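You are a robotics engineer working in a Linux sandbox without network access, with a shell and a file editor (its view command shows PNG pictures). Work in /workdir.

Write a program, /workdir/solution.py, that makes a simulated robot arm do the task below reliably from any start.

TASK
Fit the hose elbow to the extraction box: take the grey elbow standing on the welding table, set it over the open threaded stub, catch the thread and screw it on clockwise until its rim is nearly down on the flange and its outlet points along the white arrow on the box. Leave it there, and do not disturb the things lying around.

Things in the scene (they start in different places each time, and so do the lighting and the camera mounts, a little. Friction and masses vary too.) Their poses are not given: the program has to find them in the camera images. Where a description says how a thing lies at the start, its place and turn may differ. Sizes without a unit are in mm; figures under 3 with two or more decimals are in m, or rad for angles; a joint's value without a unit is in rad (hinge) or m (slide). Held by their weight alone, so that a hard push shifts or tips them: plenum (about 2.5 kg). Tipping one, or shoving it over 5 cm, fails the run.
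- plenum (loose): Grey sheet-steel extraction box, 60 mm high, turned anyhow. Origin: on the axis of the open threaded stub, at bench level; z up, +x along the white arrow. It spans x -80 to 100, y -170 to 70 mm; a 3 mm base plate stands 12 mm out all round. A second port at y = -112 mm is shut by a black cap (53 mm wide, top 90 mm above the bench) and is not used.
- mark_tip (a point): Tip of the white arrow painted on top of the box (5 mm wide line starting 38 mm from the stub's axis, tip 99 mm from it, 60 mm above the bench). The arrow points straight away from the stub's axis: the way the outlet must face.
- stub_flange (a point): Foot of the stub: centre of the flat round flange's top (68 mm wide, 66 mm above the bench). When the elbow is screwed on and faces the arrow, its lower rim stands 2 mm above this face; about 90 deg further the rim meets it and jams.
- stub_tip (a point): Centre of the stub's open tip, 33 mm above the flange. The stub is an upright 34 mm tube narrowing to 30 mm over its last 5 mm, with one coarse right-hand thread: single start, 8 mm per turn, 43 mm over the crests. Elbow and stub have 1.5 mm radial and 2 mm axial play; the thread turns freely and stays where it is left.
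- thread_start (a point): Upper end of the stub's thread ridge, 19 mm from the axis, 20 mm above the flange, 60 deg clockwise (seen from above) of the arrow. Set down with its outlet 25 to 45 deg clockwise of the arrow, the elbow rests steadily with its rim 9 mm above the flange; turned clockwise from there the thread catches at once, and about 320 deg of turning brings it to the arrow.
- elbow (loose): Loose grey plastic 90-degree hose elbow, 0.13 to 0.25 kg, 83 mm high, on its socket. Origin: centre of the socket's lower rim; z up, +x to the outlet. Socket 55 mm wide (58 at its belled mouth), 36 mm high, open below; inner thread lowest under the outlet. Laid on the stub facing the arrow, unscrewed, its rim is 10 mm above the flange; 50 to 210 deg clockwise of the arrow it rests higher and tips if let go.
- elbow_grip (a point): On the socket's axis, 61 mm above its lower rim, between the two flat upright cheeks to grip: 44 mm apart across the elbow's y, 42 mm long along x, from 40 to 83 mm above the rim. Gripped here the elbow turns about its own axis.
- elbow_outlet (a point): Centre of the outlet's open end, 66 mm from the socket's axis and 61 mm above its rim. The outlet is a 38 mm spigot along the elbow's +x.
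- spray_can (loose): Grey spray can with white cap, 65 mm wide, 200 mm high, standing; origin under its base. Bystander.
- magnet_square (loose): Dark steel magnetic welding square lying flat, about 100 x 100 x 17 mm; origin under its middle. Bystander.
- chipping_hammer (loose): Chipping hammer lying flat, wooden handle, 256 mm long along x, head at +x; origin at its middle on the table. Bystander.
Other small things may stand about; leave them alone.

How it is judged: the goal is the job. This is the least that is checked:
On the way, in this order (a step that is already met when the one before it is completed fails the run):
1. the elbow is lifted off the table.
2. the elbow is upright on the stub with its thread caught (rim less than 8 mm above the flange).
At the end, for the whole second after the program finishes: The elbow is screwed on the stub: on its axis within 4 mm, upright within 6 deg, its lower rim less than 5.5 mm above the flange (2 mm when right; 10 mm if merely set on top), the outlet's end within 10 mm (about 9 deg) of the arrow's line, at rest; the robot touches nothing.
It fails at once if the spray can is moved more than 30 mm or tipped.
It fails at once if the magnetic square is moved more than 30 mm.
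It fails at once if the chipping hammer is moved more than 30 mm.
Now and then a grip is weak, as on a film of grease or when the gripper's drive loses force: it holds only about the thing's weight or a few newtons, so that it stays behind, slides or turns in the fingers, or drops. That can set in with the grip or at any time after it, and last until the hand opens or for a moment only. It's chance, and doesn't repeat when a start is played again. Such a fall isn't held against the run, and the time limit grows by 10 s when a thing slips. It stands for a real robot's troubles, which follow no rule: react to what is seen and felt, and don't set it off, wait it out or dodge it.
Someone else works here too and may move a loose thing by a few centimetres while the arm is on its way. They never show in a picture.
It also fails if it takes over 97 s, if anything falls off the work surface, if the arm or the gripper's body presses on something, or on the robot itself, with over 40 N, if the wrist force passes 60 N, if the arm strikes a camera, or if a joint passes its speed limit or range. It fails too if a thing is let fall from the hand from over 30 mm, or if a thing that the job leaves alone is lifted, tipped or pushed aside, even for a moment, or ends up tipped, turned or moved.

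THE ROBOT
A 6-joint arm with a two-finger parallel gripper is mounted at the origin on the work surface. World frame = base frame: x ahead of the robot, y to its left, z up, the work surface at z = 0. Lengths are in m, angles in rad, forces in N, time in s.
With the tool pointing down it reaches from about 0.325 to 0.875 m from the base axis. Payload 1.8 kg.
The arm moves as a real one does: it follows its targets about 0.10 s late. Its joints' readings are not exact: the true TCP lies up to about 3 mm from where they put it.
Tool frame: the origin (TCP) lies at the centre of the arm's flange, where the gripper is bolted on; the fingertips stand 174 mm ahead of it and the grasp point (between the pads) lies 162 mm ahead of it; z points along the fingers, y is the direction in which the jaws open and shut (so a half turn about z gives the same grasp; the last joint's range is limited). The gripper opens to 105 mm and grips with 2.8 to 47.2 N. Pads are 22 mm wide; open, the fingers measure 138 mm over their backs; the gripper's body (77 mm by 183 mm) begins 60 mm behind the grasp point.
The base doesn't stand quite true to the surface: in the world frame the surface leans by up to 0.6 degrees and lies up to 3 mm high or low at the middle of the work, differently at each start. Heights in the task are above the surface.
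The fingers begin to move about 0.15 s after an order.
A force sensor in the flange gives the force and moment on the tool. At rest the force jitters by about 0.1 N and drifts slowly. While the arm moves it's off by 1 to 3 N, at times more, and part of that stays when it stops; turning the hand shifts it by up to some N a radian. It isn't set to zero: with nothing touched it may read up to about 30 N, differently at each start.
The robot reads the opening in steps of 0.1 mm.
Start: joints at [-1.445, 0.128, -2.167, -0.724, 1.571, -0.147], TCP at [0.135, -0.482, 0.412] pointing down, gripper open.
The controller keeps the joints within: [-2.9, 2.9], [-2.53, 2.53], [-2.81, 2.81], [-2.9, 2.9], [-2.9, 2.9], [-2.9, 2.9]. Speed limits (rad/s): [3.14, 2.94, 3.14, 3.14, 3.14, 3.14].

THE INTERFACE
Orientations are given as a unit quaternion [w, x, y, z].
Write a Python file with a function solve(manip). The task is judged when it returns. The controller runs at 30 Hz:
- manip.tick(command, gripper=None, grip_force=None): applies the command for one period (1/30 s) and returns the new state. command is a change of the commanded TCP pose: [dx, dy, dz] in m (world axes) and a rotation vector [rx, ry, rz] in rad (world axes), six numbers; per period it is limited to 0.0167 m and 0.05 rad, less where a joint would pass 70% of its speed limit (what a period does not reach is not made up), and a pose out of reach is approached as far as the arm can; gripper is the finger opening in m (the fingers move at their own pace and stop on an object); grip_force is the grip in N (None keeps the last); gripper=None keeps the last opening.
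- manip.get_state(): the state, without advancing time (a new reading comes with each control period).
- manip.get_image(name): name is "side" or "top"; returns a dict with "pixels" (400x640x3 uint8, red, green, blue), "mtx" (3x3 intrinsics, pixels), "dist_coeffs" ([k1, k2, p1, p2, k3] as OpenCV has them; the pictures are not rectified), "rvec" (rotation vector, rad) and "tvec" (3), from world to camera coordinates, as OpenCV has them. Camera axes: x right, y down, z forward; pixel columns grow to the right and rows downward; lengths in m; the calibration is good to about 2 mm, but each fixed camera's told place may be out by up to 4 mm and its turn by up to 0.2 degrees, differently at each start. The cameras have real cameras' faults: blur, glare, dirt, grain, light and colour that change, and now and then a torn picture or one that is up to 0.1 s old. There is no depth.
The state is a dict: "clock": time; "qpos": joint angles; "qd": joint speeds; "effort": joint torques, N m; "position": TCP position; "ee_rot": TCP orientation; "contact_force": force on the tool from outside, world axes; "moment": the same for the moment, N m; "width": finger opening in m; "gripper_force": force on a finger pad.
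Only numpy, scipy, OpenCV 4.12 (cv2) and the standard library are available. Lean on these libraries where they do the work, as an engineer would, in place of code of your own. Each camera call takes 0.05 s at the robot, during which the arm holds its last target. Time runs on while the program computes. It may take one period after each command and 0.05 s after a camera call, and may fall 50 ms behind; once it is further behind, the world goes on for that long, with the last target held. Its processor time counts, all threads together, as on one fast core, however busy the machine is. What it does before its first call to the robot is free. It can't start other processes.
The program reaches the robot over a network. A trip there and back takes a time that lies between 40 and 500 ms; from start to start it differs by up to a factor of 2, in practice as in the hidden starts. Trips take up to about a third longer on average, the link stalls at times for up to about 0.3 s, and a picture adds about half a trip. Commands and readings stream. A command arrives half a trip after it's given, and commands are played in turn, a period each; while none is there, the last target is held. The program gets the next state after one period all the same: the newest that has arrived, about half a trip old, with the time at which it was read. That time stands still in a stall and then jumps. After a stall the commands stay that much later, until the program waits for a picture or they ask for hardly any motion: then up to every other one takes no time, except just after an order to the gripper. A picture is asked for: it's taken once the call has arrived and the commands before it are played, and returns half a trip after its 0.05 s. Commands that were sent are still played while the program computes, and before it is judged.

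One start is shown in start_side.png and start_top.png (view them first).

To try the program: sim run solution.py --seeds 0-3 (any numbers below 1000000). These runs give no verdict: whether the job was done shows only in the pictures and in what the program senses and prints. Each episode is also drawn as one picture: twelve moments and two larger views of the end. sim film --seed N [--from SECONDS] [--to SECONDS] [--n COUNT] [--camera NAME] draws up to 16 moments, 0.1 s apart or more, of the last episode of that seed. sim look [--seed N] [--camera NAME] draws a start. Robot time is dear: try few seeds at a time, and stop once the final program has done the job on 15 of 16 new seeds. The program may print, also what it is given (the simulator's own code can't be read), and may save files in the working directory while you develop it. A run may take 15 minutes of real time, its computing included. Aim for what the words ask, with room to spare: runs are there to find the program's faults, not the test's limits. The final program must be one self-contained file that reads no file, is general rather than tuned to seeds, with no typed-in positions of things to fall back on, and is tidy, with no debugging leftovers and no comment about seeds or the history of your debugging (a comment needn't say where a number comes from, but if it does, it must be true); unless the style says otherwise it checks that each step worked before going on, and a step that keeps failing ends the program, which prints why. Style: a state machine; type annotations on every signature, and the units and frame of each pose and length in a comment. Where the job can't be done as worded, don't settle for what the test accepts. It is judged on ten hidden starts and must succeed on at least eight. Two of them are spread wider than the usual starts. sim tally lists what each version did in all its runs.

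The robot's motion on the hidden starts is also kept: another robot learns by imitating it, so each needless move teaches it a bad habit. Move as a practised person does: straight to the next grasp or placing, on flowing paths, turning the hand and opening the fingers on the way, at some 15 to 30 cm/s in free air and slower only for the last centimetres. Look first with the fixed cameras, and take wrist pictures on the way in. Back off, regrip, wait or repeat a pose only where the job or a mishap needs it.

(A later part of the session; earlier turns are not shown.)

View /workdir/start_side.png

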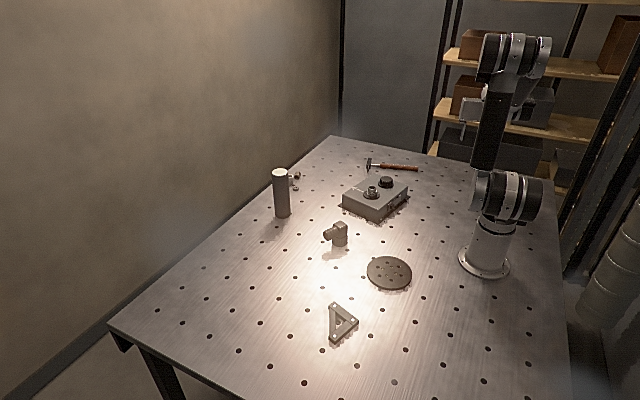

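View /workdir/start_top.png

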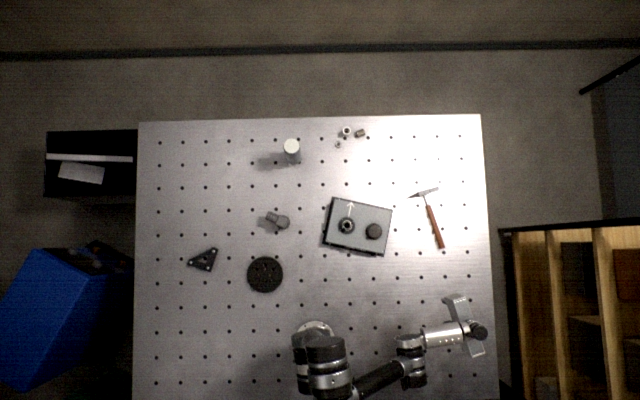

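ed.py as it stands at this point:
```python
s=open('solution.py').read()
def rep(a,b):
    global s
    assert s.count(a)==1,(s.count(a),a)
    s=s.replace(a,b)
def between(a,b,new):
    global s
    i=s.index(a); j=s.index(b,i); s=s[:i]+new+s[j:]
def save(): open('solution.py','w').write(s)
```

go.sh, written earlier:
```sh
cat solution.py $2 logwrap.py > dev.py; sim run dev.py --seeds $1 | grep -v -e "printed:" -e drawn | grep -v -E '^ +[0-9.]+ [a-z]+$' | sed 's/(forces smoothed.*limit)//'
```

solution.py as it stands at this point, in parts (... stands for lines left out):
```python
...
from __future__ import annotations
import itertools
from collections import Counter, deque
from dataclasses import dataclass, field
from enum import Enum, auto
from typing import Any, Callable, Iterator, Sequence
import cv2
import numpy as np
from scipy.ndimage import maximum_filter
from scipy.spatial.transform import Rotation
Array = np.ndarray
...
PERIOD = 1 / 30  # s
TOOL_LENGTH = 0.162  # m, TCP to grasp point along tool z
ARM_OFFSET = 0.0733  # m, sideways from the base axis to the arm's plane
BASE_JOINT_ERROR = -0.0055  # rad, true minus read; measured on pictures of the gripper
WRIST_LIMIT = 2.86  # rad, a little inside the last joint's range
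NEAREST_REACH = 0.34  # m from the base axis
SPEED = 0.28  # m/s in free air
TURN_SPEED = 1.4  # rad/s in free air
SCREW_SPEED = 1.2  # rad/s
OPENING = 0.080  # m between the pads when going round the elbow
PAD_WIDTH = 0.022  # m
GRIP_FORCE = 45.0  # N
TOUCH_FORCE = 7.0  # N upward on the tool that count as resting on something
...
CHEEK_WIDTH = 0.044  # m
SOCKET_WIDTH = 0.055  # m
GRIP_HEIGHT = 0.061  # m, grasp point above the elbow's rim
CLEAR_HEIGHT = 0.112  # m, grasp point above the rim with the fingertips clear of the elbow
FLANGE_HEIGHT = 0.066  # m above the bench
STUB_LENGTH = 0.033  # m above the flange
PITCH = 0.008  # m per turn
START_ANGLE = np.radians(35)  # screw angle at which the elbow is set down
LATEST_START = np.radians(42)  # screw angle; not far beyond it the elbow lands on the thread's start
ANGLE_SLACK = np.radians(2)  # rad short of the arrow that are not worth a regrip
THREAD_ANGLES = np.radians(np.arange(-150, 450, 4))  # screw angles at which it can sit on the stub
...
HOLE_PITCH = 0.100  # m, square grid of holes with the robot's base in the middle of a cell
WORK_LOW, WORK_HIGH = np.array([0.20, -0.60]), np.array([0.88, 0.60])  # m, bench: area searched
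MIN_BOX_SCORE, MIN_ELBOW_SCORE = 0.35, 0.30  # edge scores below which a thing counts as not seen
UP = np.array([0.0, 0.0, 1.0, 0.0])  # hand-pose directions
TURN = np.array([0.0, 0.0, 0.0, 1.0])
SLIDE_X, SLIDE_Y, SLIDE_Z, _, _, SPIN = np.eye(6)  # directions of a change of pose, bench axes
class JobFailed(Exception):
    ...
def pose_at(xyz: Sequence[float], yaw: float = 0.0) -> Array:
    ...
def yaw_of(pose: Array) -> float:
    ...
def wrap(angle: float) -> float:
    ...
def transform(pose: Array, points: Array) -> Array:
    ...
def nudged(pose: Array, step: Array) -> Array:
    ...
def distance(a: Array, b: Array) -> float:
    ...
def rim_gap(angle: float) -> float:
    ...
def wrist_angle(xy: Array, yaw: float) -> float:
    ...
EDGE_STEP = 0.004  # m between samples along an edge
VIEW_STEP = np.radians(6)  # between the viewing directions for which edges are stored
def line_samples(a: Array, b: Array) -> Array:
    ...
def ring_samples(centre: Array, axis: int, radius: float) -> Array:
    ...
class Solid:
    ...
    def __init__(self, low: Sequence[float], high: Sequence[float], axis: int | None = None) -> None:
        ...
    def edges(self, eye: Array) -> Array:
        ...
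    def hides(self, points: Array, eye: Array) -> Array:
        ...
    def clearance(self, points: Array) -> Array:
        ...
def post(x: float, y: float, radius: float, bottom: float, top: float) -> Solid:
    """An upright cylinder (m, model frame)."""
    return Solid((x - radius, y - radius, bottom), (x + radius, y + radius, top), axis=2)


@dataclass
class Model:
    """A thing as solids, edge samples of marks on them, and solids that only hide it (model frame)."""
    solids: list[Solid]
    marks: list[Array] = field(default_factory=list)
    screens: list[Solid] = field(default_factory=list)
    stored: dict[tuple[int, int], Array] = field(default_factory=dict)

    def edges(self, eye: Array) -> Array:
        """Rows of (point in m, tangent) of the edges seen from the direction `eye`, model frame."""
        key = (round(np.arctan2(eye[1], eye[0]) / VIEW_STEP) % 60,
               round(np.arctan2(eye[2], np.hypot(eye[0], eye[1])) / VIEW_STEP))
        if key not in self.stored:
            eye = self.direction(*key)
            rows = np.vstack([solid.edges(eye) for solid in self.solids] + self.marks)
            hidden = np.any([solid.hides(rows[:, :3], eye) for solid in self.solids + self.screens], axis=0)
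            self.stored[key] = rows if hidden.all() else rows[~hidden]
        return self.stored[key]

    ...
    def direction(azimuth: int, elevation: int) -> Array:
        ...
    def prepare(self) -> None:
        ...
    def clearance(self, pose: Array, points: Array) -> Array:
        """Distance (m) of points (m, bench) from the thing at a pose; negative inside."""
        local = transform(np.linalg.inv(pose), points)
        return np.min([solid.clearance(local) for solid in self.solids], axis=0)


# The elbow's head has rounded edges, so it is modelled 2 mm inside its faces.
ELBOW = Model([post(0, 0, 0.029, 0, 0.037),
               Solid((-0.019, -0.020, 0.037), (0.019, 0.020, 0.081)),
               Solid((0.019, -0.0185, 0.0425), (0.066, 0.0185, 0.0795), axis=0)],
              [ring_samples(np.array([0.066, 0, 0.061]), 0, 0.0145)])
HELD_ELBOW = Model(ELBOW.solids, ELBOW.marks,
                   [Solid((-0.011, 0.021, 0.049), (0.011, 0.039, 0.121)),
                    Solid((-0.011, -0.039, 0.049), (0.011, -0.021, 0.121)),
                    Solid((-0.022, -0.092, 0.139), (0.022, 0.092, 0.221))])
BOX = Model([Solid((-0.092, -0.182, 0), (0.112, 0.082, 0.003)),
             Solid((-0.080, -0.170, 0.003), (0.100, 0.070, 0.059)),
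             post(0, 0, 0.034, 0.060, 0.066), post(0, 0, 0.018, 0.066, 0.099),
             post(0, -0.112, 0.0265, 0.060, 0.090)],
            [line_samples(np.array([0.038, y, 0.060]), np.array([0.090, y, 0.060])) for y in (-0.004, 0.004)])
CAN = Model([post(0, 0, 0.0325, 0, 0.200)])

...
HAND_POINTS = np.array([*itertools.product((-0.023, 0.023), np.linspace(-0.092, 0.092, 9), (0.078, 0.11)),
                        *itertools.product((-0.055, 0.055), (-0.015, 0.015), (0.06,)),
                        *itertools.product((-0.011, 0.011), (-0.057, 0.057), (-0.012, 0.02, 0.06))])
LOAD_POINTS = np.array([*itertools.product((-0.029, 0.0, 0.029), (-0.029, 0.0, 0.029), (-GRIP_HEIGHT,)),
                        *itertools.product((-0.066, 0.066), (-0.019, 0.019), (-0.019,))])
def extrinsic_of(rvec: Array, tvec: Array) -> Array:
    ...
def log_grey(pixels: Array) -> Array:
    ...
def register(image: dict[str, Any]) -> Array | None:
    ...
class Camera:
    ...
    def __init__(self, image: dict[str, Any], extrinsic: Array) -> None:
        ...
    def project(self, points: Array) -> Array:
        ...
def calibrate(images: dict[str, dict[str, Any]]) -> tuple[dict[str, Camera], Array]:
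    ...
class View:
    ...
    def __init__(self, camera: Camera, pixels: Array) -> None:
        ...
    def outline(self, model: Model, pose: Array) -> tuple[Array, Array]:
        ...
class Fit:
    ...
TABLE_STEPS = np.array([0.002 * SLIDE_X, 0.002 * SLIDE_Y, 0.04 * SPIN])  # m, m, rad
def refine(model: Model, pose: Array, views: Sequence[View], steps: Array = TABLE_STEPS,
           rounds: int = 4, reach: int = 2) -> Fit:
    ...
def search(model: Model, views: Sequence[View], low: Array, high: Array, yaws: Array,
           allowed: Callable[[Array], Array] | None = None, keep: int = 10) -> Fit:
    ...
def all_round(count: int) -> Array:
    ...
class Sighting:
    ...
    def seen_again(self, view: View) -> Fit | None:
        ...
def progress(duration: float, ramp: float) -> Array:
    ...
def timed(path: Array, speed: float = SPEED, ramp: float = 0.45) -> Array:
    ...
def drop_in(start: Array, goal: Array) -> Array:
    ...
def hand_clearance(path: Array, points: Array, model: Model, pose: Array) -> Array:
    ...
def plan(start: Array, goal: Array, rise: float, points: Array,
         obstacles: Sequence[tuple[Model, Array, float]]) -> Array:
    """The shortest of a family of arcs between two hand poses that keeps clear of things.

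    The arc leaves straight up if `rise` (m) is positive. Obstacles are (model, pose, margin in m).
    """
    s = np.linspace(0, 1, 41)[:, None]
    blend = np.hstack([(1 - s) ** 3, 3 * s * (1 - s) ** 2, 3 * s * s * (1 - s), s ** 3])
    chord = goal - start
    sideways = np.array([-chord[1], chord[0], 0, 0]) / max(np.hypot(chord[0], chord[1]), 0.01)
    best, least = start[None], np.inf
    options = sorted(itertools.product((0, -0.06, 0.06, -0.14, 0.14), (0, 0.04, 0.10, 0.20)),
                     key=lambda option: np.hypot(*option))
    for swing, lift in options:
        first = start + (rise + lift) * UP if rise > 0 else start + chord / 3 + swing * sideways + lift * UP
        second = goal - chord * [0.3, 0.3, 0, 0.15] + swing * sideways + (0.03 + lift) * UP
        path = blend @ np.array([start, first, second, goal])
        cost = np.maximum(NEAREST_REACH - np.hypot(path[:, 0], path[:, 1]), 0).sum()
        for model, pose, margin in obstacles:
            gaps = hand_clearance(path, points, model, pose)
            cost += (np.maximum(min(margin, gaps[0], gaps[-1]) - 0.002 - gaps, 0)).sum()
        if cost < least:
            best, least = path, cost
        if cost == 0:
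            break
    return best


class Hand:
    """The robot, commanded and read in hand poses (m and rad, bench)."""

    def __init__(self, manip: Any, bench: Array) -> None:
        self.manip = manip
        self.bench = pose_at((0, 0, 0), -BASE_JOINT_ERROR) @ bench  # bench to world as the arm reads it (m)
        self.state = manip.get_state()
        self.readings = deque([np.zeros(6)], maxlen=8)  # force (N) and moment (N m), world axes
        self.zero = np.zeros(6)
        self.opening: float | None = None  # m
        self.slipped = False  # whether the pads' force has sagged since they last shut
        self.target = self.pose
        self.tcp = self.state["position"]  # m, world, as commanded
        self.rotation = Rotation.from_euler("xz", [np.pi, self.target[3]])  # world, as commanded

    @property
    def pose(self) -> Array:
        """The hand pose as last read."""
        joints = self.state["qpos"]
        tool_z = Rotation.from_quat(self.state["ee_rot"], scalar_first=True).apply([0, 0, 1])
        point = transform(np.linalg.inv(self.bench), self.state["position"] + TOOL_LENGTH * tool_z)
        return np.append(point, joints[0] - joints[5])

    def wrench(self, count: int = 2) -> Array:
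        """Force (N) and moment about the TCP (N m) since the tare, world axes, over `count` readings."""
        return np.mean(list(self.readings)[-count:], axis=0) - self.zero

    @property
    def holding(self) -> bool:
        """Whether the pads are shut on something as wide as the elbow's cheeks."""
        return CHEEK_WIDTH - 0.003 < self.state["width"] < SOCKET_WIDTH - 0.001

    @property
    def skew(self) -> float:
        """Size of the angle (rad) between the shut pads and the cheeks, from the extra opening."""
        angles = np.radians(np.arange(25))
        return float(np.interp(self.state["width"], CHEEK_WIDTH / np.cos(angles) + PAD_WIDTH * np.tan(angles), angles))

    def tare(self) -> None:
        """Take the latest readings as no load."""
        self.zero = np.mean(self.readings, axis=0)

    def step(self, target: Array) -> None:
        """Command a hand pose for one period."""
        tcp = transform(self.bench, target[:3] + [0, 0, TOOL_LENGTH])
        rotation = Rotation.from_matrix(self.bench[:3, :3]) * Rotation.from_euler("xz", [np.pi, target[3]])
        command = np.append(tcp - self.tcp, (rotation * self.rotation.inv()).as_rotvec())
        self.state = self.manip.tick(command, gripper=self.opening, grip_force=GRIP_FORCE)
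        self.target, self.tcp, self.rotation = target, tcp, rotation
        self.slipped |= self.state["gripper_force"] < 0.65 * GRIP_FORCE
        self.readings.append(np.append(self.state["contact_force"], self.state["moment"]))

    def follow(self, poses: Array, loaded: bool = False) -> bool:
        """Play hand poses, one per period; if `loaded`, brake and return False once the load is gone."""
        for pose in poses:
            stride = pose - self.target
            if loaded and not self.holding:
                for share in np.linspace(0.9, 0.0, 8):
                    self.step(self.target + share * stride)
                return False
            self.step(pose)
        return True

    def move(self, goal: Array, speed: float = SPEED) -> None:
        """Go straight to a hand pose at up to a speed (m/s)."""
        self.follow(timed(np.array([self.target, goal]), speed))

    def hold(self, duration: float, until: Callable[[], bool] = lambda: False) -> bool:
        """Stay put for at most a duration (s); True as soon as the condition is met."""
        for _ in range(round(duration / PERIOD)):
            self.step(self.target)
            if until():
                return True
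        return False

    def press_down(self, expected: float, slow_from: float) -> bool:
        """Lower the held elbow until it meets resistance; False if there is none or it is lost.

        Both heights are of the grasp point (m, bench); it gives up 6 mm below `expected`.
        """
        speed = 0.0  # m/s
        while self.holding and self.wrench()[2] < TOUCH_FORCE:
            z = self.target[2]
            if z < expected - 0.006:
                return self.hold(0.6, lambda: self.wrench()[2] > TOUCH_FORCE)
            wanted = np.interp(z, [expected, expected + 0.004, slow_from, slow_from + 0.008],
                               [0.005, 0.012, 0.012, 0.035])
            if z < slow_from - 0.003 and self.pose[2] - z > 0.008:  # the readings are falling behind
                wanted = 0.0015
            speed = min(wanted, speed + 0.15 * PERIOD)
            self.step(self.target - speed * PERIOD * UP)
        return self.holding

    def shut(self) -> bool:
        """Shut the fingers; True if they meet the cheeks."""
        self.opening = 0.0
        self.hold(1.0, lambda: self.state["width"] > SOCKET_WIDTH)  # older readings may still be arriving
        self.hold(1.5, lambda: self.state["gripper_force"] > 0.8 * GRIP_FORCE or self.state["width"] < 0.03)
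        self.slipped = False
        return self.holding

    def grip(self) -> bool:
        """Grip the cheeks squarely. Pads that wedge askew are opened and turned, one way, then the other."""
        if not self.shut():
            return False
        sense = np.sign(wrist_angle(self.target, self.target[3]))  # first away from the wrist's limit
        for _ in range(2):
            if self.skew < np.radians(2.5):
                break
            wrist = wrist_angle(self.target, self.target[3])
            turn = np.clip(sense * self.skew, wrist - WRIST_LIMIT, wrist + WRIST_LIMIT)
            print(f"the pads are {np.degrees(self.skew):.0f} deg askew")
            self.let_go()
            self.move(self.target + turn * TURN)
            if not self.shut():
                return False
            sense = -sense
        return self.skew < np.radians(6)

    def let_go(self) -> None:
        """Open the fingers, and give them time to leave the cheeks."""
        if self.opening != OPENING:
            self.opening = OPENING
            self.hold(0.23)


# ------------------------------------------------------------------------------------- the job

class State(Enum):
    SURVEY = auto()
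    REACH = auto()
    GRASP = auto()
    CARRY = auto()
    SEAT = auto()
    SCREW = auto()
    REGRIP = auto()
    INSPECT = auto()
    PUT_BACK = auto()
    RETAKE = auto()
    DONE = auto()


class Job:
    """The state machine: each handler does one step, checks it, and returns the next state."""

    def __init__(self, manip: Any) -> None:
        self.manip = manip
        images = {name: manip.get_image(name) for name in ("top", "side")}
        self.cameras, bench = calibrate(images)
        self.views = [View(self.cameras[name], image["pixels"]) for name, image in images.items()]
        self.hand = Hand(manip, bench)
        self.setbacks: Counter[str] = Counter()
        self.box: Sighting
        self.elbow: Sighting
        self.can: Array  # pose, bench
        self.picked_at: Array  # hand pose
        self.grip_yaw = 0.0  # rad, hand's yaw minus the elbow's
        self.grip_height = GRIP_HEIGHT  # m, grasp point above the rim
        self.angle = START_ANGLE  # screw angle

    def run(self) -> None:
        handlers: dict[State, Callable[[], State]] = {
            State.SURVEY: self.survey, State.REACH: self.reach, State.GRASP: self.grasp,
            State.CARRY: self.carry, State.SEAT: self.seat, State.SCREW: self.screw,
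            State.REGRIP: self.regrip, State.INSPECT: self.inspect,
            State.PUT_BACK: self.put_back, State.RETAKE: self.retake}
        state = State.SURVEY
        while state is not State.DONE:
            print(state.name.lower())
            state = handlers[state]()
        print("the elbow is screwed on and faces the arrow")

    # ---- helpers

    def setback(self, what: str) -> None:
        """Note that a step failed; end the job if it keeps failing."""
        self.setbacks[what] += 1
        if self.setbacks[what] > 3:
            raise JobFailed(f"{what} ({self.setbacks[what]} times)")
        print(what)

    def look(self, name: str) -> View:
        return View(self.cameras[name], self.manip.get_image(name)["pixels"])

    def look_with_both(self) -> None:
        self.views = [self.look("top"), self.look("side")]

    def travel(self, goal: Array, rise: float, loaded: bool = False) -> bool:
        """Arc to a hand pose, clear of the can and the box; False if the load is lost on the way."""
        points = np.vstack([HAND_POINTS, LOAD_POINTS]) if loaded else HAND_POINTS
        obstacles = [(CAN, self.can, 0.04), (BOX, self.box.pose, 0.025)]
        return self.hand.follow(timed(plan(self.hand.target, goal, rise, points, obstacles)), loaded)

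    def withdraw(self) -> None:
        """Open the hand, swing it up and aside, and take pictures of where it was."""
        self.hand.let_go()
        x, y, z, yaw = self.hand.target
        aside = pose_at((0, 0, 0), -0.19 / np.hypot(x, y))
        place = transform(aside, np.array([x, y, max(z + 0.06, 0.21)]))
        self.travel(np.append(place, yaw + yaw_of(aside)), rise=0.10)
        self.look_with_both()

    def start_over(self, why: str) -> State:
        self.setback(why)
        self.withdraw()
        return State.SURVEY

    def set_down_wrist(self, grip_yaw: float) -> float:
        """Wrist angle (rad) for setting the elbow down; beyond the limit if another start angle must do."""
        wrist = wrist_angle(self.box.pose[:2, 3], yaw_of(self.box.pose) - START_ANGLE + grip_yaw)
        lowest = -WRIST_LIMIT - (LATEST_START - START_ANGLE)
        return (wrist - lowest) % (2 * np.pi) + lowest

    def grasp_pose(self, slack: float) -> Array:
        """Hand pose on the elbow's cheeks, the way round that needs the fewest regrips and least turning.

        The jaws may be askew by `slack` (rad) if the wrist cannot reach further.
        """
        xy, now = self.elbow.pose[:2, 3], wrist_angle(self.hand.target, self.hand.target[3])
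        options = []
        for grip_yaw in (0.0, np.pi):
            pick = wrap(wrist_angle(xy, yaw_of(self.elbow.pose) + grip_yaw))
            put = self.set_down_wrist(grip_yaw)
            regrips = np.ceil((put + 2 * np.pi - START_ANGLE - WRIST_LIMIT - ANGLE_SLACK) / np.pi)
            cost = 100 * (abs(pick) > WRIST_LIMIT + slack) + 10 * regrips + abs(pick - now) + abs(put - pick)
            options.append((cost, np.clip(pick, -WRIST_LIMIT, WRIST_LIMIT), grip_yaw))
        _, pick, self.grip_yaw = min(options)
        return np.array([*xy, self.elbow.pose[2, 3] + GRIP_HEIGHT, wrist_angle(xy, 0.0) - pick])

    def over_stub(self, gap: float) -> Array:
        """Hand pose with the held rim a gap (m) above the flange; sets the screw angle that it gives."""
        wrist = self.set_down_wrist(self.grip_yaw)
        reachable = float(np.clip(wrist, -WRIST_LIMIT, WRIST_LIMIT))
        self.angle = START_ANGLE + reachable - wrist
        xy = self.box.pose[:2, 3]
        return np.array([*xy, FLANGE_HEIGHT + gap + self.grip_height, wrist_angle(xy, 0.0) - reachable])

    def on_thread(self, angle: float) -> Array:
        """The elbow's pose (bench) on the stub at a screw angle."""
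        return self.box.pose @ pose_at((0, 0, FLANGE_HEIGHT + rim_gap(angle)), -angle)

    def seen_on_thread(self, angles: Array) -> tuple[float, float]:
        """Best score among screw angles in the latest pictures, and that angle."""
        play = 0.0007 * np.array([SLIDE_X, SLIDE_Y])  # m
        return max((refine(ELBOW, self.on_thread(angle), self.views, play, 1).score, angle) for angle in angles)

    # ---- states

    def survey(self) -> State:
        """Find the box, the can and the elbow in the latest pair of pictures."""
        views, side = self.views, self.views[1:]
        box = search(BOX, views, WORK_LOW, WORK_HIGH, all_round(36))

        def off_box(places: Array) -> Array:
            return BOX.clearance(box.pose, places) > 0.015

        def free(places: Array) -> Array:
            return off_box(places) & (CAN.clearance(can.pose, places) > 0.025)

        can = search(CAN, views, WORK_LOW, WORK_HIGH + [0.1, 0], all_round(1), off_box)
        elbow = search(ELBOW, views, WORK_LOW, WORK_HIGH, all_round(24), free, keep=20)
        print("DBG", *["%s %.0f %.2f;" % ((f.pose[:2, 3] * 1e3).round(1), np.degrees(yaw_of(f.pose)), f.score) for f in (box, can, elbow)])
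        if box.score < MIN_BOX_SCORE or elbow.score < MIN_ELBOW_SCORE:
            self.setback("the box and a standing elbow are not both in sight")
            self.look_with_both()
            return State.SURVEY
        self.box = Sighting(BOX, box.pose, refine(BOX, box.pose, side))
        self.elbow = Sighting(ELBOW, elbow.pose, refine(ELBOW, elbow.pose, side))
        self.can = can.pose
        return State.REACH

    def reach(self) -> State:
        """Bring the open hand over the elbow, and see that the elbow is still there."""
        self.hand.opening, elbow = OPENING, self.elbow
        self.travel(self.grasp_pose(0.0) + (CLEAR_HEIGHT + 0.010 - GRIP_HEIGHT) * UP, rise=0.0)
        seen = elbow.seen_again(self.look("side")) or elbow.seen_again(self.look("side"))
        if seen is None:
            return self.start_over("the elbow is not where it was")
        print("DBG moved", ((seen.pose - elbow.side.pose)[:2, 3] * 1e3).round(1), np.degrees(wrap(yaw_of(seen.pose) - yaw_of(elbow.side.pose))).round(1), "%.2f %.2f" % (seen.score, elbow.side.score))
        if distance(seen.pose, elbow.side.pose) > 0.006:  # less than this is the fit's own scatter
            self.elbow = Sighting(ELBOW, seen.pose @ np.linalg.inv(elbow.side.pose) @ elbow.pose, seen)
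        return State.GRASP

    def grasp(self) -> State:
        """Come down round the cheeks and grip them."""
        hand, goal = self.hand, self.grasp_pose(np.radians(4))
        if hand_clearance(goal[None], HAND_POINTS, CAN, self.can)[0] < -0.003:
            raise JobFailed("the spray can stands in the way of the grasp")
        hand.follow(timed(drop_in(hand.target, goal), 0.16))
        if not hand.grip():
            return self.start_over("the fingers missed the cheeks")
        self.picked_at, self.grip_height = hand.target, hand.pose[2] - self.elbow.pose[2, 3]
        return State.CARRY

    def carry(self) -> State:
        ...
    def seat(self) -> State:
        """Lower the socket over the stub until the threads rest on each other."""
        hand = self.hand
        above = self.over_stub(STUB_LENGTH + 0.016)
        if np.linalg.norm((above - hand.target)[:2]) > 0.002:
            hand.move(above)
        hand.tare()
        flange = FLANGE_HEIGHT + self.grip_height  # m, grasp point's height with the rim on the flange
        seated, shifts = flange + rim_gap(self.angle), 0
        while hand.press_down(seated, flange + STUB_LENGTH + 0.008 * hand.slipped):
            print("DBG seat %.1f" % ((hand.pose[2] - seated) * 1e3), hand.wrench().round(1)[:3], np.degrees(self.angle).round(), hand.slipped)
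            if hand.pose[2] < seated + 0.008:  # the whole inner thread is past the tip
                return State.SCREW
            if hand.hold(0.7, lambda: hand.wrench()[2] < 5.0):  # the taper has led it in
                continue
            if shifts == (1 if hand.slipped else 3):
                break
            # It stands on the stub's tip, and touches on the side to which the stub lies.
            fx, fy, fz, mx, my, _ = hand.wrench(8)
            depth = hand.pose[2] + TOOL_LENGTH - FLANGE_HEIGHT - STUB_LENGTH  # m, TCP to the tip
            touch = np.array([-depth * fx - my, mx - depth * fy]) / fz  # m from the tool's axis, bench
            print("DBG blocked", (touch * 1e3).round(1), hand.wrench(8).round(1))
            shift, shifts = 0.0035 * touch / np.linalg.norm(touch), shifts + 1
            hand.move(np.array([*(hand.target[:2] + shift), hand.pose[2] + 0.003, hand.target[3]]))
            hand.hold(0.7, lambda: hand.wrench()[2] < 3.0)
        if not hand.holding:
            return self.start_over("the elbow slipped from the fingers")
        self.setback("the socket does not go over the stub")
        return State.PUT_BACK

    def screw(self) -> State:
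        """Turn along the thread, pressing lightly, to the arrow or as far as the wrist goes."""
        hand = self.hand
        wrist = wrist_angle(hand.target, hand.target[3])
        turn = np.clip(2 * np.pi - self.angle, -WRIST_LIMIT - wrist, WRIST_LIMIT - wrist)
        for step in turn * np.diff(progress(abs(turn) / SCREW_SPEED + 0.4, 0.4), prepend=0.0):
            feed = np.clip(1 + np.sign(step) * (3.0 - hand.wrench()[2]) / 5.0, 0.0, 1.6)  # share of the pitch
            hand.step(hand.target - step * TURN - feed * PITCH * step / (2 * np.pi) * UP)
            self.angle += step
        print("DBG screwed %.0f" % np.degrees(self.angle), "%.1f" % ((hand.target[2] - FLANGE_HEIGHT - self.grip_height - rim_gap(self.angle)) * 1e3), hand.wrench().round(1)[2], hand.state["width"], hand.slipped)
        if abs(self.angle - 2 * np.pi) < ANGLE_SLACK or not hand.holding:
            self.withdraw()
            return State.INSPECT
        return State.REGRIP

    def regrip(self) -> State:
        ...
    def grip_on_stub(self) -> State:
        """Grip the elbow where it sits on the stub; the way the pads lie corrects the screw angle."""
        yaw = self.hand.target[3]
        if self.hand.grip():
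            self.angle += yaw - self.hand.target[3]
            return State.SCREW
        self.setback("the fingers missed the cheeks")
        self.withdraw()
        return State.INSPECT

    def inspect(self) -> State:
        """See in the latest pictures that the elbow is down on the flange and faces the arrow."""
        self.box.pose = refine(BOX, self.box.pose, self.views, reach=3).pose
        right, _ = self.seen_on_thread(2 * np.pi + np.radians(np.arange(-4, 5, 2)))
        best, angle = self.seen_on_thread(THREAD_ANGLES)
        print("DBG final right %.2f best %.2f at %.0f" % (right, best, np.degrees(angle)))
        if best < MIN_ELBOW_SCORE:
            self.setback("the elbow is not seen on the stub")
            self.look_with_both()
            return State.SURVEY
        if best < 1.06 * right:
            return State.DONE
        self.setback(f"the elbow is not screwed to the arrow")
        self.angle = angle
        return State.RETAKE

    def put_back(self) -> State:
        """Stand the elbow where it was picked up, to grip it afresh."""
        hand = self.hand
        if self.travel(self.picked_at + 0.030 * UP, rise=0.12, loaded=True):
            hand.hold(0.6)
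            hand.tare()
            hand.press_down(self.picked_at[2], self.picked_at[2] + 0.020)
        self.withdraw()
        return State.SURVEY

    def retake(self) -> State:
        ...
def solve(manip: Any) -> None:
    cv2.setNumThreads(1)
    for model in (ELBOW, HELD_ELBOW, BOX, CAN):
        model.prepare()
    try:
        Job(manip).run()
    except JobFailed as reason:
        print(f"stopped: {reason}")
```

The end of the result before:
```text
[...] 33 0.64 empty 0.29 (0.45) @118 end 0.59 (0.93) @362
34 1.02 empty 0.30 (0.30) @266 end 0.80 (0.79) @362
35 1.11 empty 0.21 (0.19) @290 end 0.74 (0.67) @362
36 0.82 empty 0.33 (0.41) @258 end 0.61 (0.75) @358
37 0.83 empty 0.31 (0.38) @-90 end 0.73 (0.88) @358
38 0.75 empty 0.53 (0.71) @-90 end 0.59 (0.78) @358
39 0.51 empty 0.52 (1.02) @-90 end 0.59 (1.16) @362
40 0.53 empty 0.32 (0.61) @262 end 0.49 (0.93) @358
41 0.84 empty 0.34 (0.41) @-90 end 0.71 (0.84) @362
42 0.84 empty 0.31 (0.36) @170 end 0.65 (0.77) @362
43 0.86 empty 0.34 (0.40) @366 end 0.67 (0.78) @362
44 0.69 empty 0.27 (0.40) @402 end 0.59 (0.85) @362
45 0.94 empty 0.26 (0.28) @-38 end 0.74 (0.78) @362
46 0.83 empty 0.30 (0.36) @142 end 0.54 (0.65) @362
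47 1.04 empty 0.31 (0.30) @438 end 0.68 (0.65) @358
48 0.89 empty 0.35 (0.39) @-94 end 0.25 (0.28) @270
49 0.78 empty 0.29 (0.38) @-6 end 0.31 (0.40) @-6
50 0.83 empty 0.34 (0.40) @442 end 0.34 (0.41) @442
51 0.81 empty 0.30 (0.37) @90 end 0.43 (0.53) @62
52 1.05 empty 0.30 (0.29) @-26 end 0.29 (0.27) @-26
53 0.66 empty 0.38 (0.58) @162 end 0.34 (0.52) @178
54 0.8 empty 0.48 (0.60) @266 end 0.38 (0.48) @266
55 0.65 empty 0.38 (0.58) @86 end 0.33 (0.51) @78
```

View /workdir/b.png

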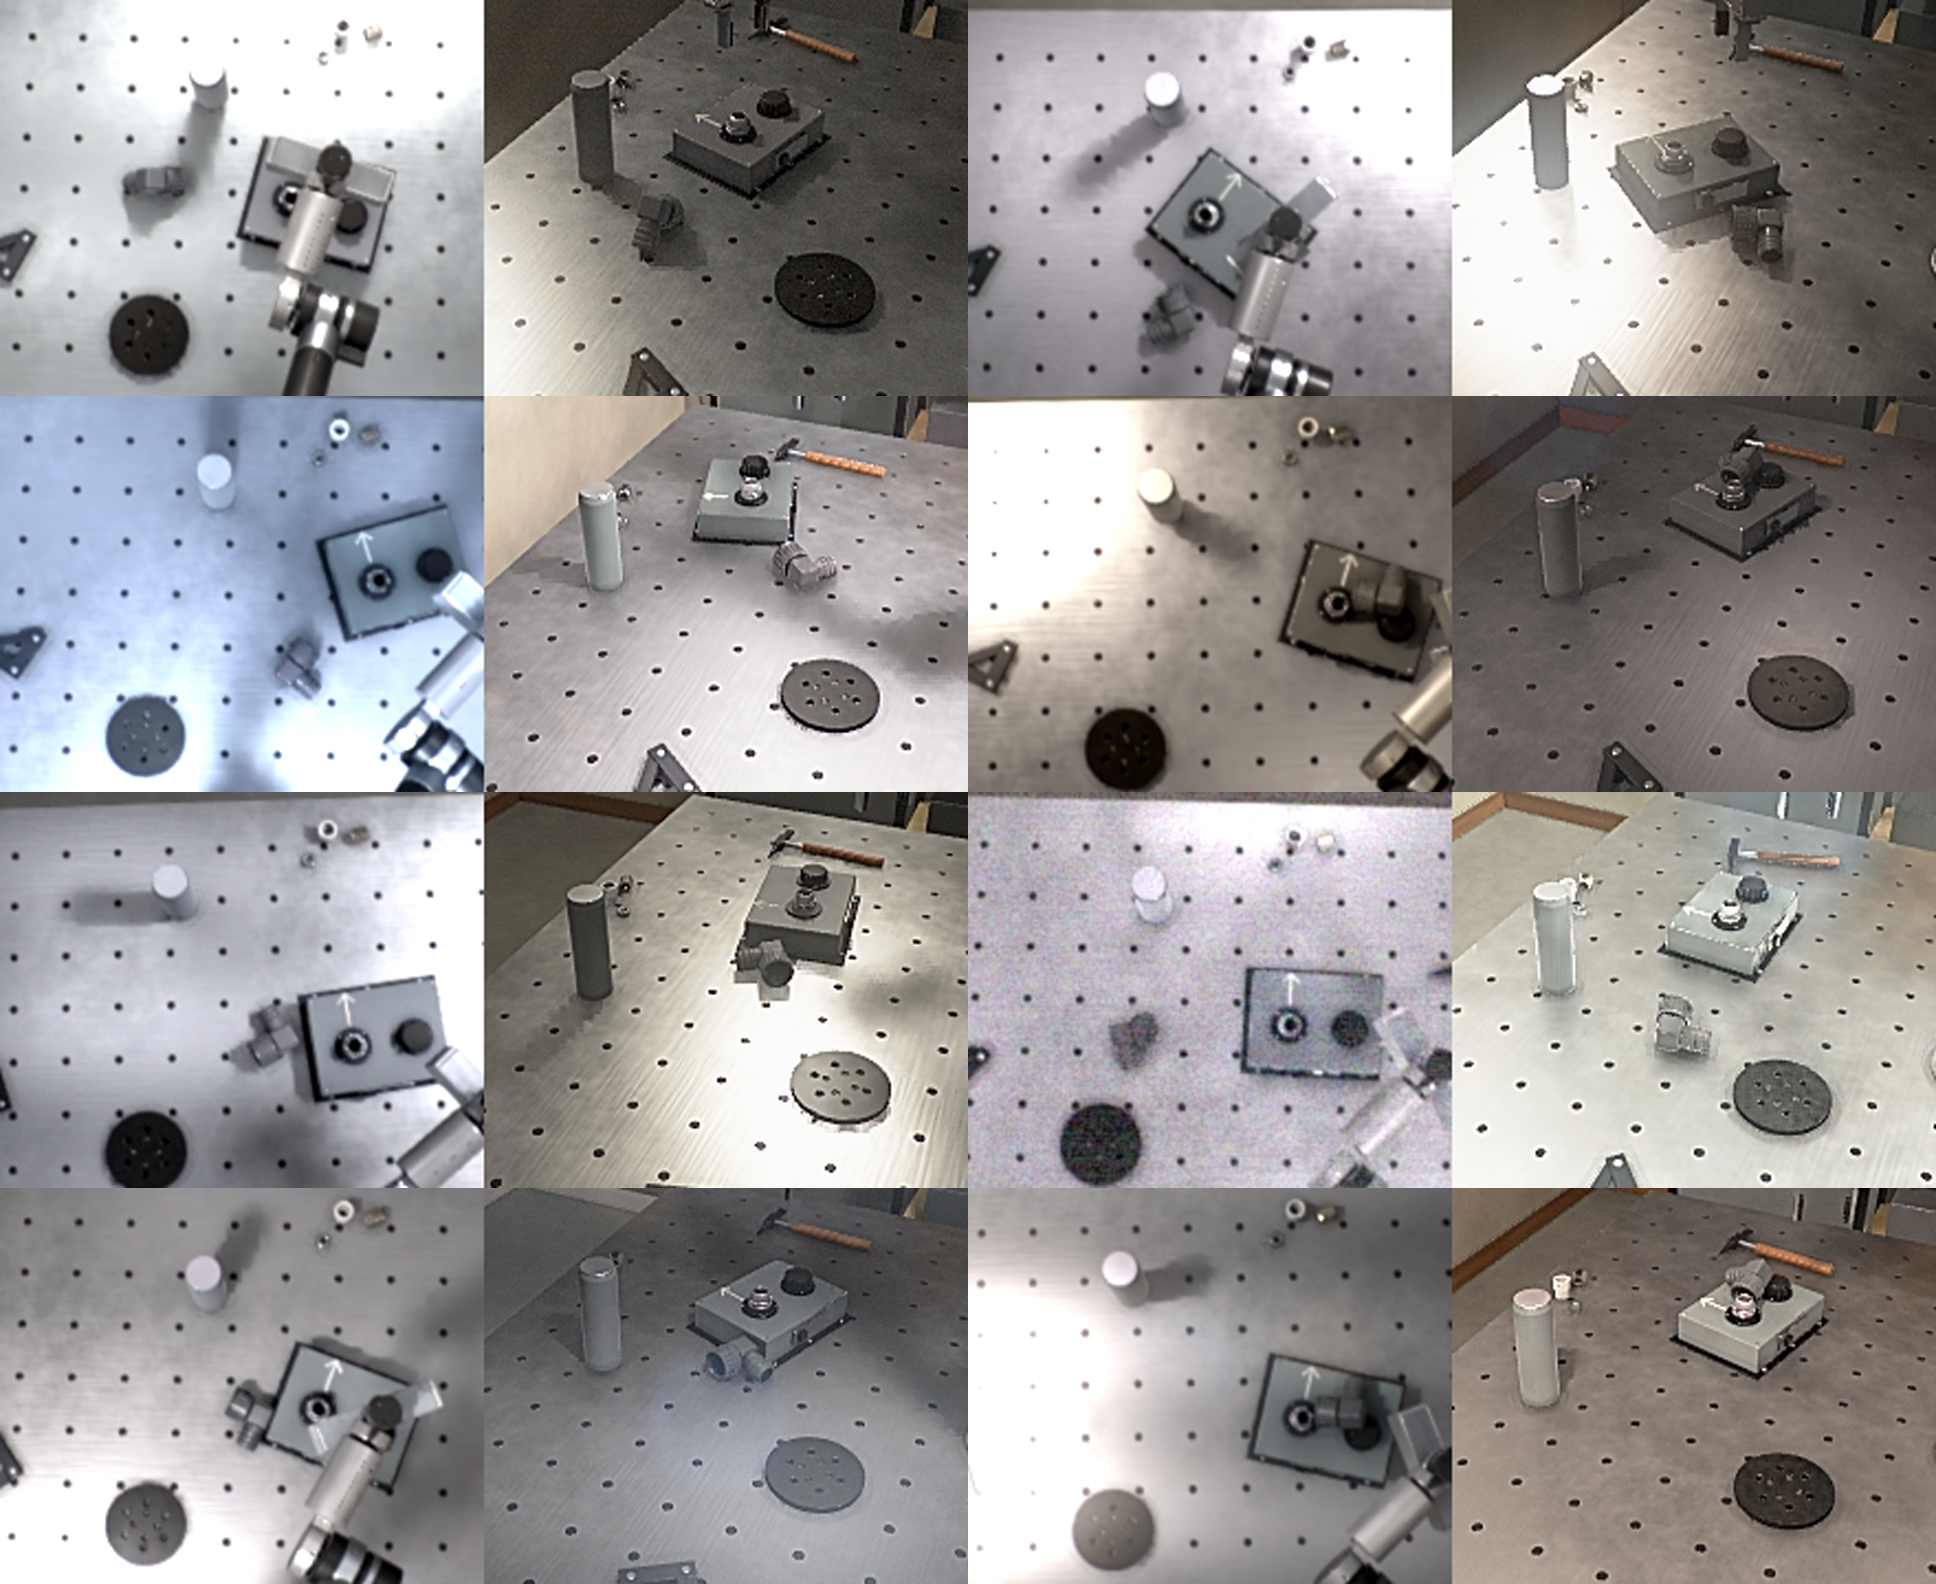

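```bash
cd /workdir; python3 - <<'E'
from ed import *
import ed
between("HELD_ELBOW = ","BOX = Model","")
rep("(ELBOW, HELD_ELBOW, BOX, CAN)","(ELBOW, BOX, CAN)")
rep("    screens: list[Solid] = field(default_factory=list)\n","")
rep("self.solids + self.screens","self.solids")
rep("A thing as solids, edge samples of marks on them, and solids that only hide it (model frame).","A thing as solids, plus edge samples of the marks on them (m, model frame).")
rep("rows if hidden.all() else rows[~hidden]","rows[~hidden]")
rep("max(z + 0.06, 0.21)","max(z + 0.04, 0.225)")
rep('''        self.hand = Hand(manip, bench)
''','''        self.first_views = self.views  # these show the stub bare
        self.hand = Hand(manip, bench)
''')
rep("        self.picked_at: Array","        self.elbow_score = 0.0  # of the standing elbow when first seen\n        self.picked_at: Array")
between("    def seen_on_thread","    # ---- states",'''    def seen_on_thread(self, views: Sequence[View], angles: Sequence[float]) -> tuple[float, float]:
        """The elbow's best score on the stub among some screw angles, and the angle that has it."""
        play = 0.0007 * np.array([SLIDE_X, SLIDE_Y])  # m
        return max((refine(ELBOW, self.on_thread(angle), views, play, 1).score, angle) for angle in angles)

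    def sits_on_stub(self) -> bool:
        """Whether the latest pictures match an elbow on the stub clearly better than the first did."""
        score, angle = self.seen_on_thread(self.views, THREAD_ANGLES)
        return score > max(0.6 * self.elbow_score, 1.35 * self.seen_on_thread(self.first_views, [angle])[0])

''')
between("        views, side = self.views","    def reach(",'''        views, side = self.views, self.views[1:]
        box = search(BOX, views, WORK_LOW, WORK_HIGH, all_round(36))
        if box.score < MIN_BOX_SCORE:
            return self.look_again("the box is not in sight")
        if not self.elbow_score or distance(box.pose, self.box.pose) > 0.003:  # the arm hides part of it later
            self.box = Sighting(BOX, box.pose, refine(BOX, box.pose, side))
        if self.elbow_score and self.sits_on_stub():
            return State.INSPECT

        def off_box(places: Array) -> Array:
            return BOX.clearance(box.pose, places) > 0.015

        def free(places: Array) -> Array:
            return off_box(places) & (CAN.clearance(self.can, places) > 0.025)

        self.can = search(CAN, views, WORK_LOW, WORK_HIGH + [0.1, 0], all_round(1), off_box).pose
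        elbow = search(ELBOW, views, WORK_LOW, WORK_HIGH, all_round(24), free, keep=20)
        print("DBG", *["%s %.0f %.2f;" % ((f.pose[:2, 3] * 1e3).round(1), np.degrees(yaw_of(f.pose)), f.score) for f in (box, elbow)])
        if elbow.score < max(MIN_ELBOW_SCORE, 0.72 * self.elbow_score):
            return self.look_again("no upright elbow is in sight")
        self.elbow = Sighting(ELBOW, elbow.pose, refine(ELBOW, elbow.pose, side))
        self.elbow_score = self.elbow_score or elbow.score
        return State.REACH

''')
rep('''    def start_over(self, why: str) -> State:
''','''    def look_again(self, why: str) -> State:
        self.setback(why)
        self.look_with_both()
        return State.SURVEY

    def start_over(self, why: str) -> State:
''')
between("        right, _ = self.seen_on_thread(","    def put_back",'''        right, _ = self.seen_on_thread(self.views, 2 * np.pi + np.radians(np.arange(-4, 5, 2)))
        best, angle = self.seen_on_thread(self.views, THREAD_ANGLES)
        print("DBG final right %.2f best %.2f at %.0f" % (right, best, np.degrees(angle)))
        if best < 0.6 * MIN_ELBOW_SCORE:
            return self.look_again("the elbow is not seen on the stub")
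        if best < 1.06 * right:
            return State.DONE
        self.setback("the elbow is not screwed to the arrow")
        self.angle = angle
        return State.RETAKE

''')
rep('''        if abs(self.angle - 2 * np.pi) < ANGLE_SLACK or not hand.holding:
''','''        if not hand.holding:
            return self.start_over("the elbow slipped from the fingers")
        if abs(self.angle - 2 * np.pi) < ANGLE_SLACK:
''')
rep('''        self.setback("the fingers missed the cheeks")
        self.withdraw()
        return State.INSPECT
''','''        return self.start_over("the fingers missed the cheeks")
''')
rep('''        self.slipped = False
        return self.holding

''','''        self.slipped = self.state["gripper_force"] < 0.65 * GRIP_FORCE
        return self.holding

''')
between('''        """Grip the cheeks squarely.''',"    def let_go",'''        """Grip the cheeks firmly and squarely; False if that fails.

        A weak grip is made again. Pads that wedge askew are opened and turned, one way, then the other.
        """
        sense = np.sign(wrist_angle(self.target, self.target[3]))  # first away from the wrist's limit
        retries = 0
        while self.shut():
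            askew = self.skew > np.radians(2.5)
            if not (askew or self.slipped) or retries == 3:
                return not self.slipped and self.skew < np.radians(6)
            print("the pads are askew" if askew else "the grip is weak")
            wrist = wrist_angle(self.target, self.target[3])
            turn = np.clip(sense * self.skew, wrist - WRIST_LIMIT, wrist + WRIST_LIMIT)
            self.let_go()
            self.move(self.target + askew * turn * TURN)
            sense, retries = -sense, retries + 1
        return False

''')
save()
E
cat > inj.py <<'E'

def _wrap(cls,name,f):
    o=getattr(cls,name); setattr(cls,name,lambda self,*a,**k:f(o,self,*a,**k))
_once=set()
def _first(k):
    r=k not in _once; _once.add(k); return r
def offset(dx,dy):
    def f(o,j):
        if _first('o'): j.box.pose=nudged(j.box.pose,np.array([dx,dy,0,0,0,0])/1e3)
        return o(j)
    _wrap(Job,'seat',f)
def skew(deg):
    def f(o,j):
        if _first('s'): j.elbow.pose=nudged(j.elbow.pose,SPIN*np.radians(deg))
        return o(j)
    _wrap(Job,'grasp',f)
def slack(state,at,n,w=.0446):
    c=dict(n=None)
    def f(o,j):
        if _first('k'): c['n']=0
        return o(j)
    _wrap(Job,state,f)
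    def g(o,h,t):
        if c['n'] is not None: c['n']+=1
        if c['n'] and at<=c['n']<at+n and h.opening==0:
            h.opening=w; o(h,t); h.opening=0.0
        else: o(h,t)
    _wrap(Hand,'step',g)
def angle(deg):
    def f(o,j):
        if _first('a'): j.angle+=np.radians(deg)
        return o(j)
    _wrap(Job,'regrip',f)
E
t(){ echo "=== $2"; (cat inj.py; echo "$2") > i_.py; bash go.sh $1 i_.py | grep -v -e 'DBG moved' -e '1 run'; }
declare -f t > t.sh
t 26 "offset(5,-3)"; t 27 "offset(-6,5)"; t 28 "skew(10)"; t 29 "skew(180)"; t 30 "slack('carry',1,40,.047)"; t 31 "angle(-125)"
```

```text
=== offset(5,-3)
seed 26: ran (30.62 s, 0.82 s of it while the program computed)
  peaks : {'wrist_N': 21.59, 'joint_speed': 0.57}
    0.0 DBG [ 575.3 -226. ] 17 1.22; [487. 284.] -142 0.83;
    14.1 DBG seat 15.3 [-2.2  1.6  8.6] 35.0 False
    14.8 DBG blocked [-22.   11.2] [-4.8  3.7 20.5  1.   1.5 -0. ]
    17.6 DBG seat 1.1 [-3.1  1.7  7.5] 35.0 False
    20.5 DBG screwed 209 0.5 5.2 0.043808 False
    26.8 DBG screwed 360 0.4 3.0 0.043808 False
    28.4 DBG final right 0.68 best 0.67 at 362
    28.4 the elbow is screwed on and faces the arrow
    log 56
=== offset(-6,5)
seed 27: ran (29.17 s, 0.83 s of it while the program computed)
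  peaks : {'wrist_N': 24.26, 'joint_speed': 0.51}; upsets: ['elbow was moved 32 mm at 4.3 s']
    0.0 DBG [534.8 -60.7] -14 1.21; [592.5 152. ] 80 0.89;
    13.6 DBG seat 18.6 [-2.7  0.4  8.6] 35.0 False
    14.7 DBG seat 12.9 [ 3.3 -4.2  8.6] 35.0 False
    15.5 DBG seat 4.7 [-1.1 -5.4  7.9] 35.0 False
    20.4 DBG screwed 344 -0.8 -0.3 0.043808 False
    24.9 DBG screwed 360 -0.0 7.4 0.043808 False
    26.5 DBG final right 0.66 best 0.66 at 362
    26.5 the elbow is screwed on and faces the arrow
    log 57
=== skew(10)
seed 28: ran (29.51 s, 0.76 s of it while the program computed)
  peaks : {'wrist_N': 15.58, 'joint_speed': 0.52}
    0.0 DBG [536.  37.] -37 1.19; [368.3 269.3] 82 0.78;
    6.5 the pads are askew
    7.8 the pads are askew
    16.6 DBG seat -0.4 [-3.9 -1.1  7.4] 35.0 False
    21.0 DBG screwed 310 -1.7 4.0 0.044252 False
    25.8 DBG screwed 360 -0.1 3.5 0.044104 False
    27.4 DBG final right 0.72 best 0.72 at 362
    27.4 the elbow is screwed on and faces the arrow
    log 58
=== skew(180)
seed 29: ran (37.77 s, 0.92 s of it while the program computed)
  peaks : {'wrist_N': 17.5, 'joint_speed': 0.52}
    0.0 DBG [ 533.  -193.5] -19 1.08; [540.3 272. ] 27 0.81;
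    12.5 DBG seat 4.4 [-2.3  0.7  7.9] 35.0 False
    17.5 DBG screwed 353 3.2 3.3 0.043955999999999995 False
    21.8 DBG screwed 360 0.1 7.6 0.043808 False
    23.4 DBG final right 0.27 best 0.63 at 178
    23.4 the elbow is not screwed to the arrow
    29.8 DBG screwed 352 -2.3 0.8 0.043808 True
    33.9 DBG screwed 360 -0.1 0.0 0.043808 False
    35.6 DBG final right 0.69 best 0.67 at 362
    35.6 the elbow is screwed on and faces the arrow
    log 59
=== slack('carry',1,40,.047)
seed 30: ran (37.1 s, 1.58 s of it while the program computed)
  peaks : {'wrist_N': 21.56, 'joint_speed': 0.45}
    0.0 DBG [ 459.5 -183. ] 7 1.27; [458.8 347. ] 100 1.05;
    9.2 the elbow slipped from the fingers
    10.8 DBG [ 459.5 -182.5] 7 1.16; [457. 345.] 96 1.01;
    23.9 DBG seat -0.2 [-1.9  0.5  7.5] 35.0 False
    26.7 DBG screwed 202 -1.4 4.7 0.043808 False
    33.1 DBG screwed 360 -0.6 2.4 0.043808 False
    34.7 DBG final right 0.67 best 0.67 at 358
    34.7 the elbow is screwed on and faces the arrow
    log 60
=== angle(-125)
seed 31: ran (22.29 s, 0.84 s of it while the program computed)
  peaks : {'wrist_N': 15.64, 'joint_speed': 0.38}; upsets: ['elbow was moved 18 mm at 4.4 s']
    0.0 DBG [ 504.  -144.7] -2 1.04; [566.3 287.8] -20 0.66;
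    13.4 DBG seat 0.1 [-5.6  2.6  7.7] 38.0 False
    18.5 DBG screwed 360 -2.2 3.7 0.043808 False
    20.1 DBG final right 0.59 best 0.59 at 358
    20.1 the elbow is screwed on and faces the arrow
    log 61
```

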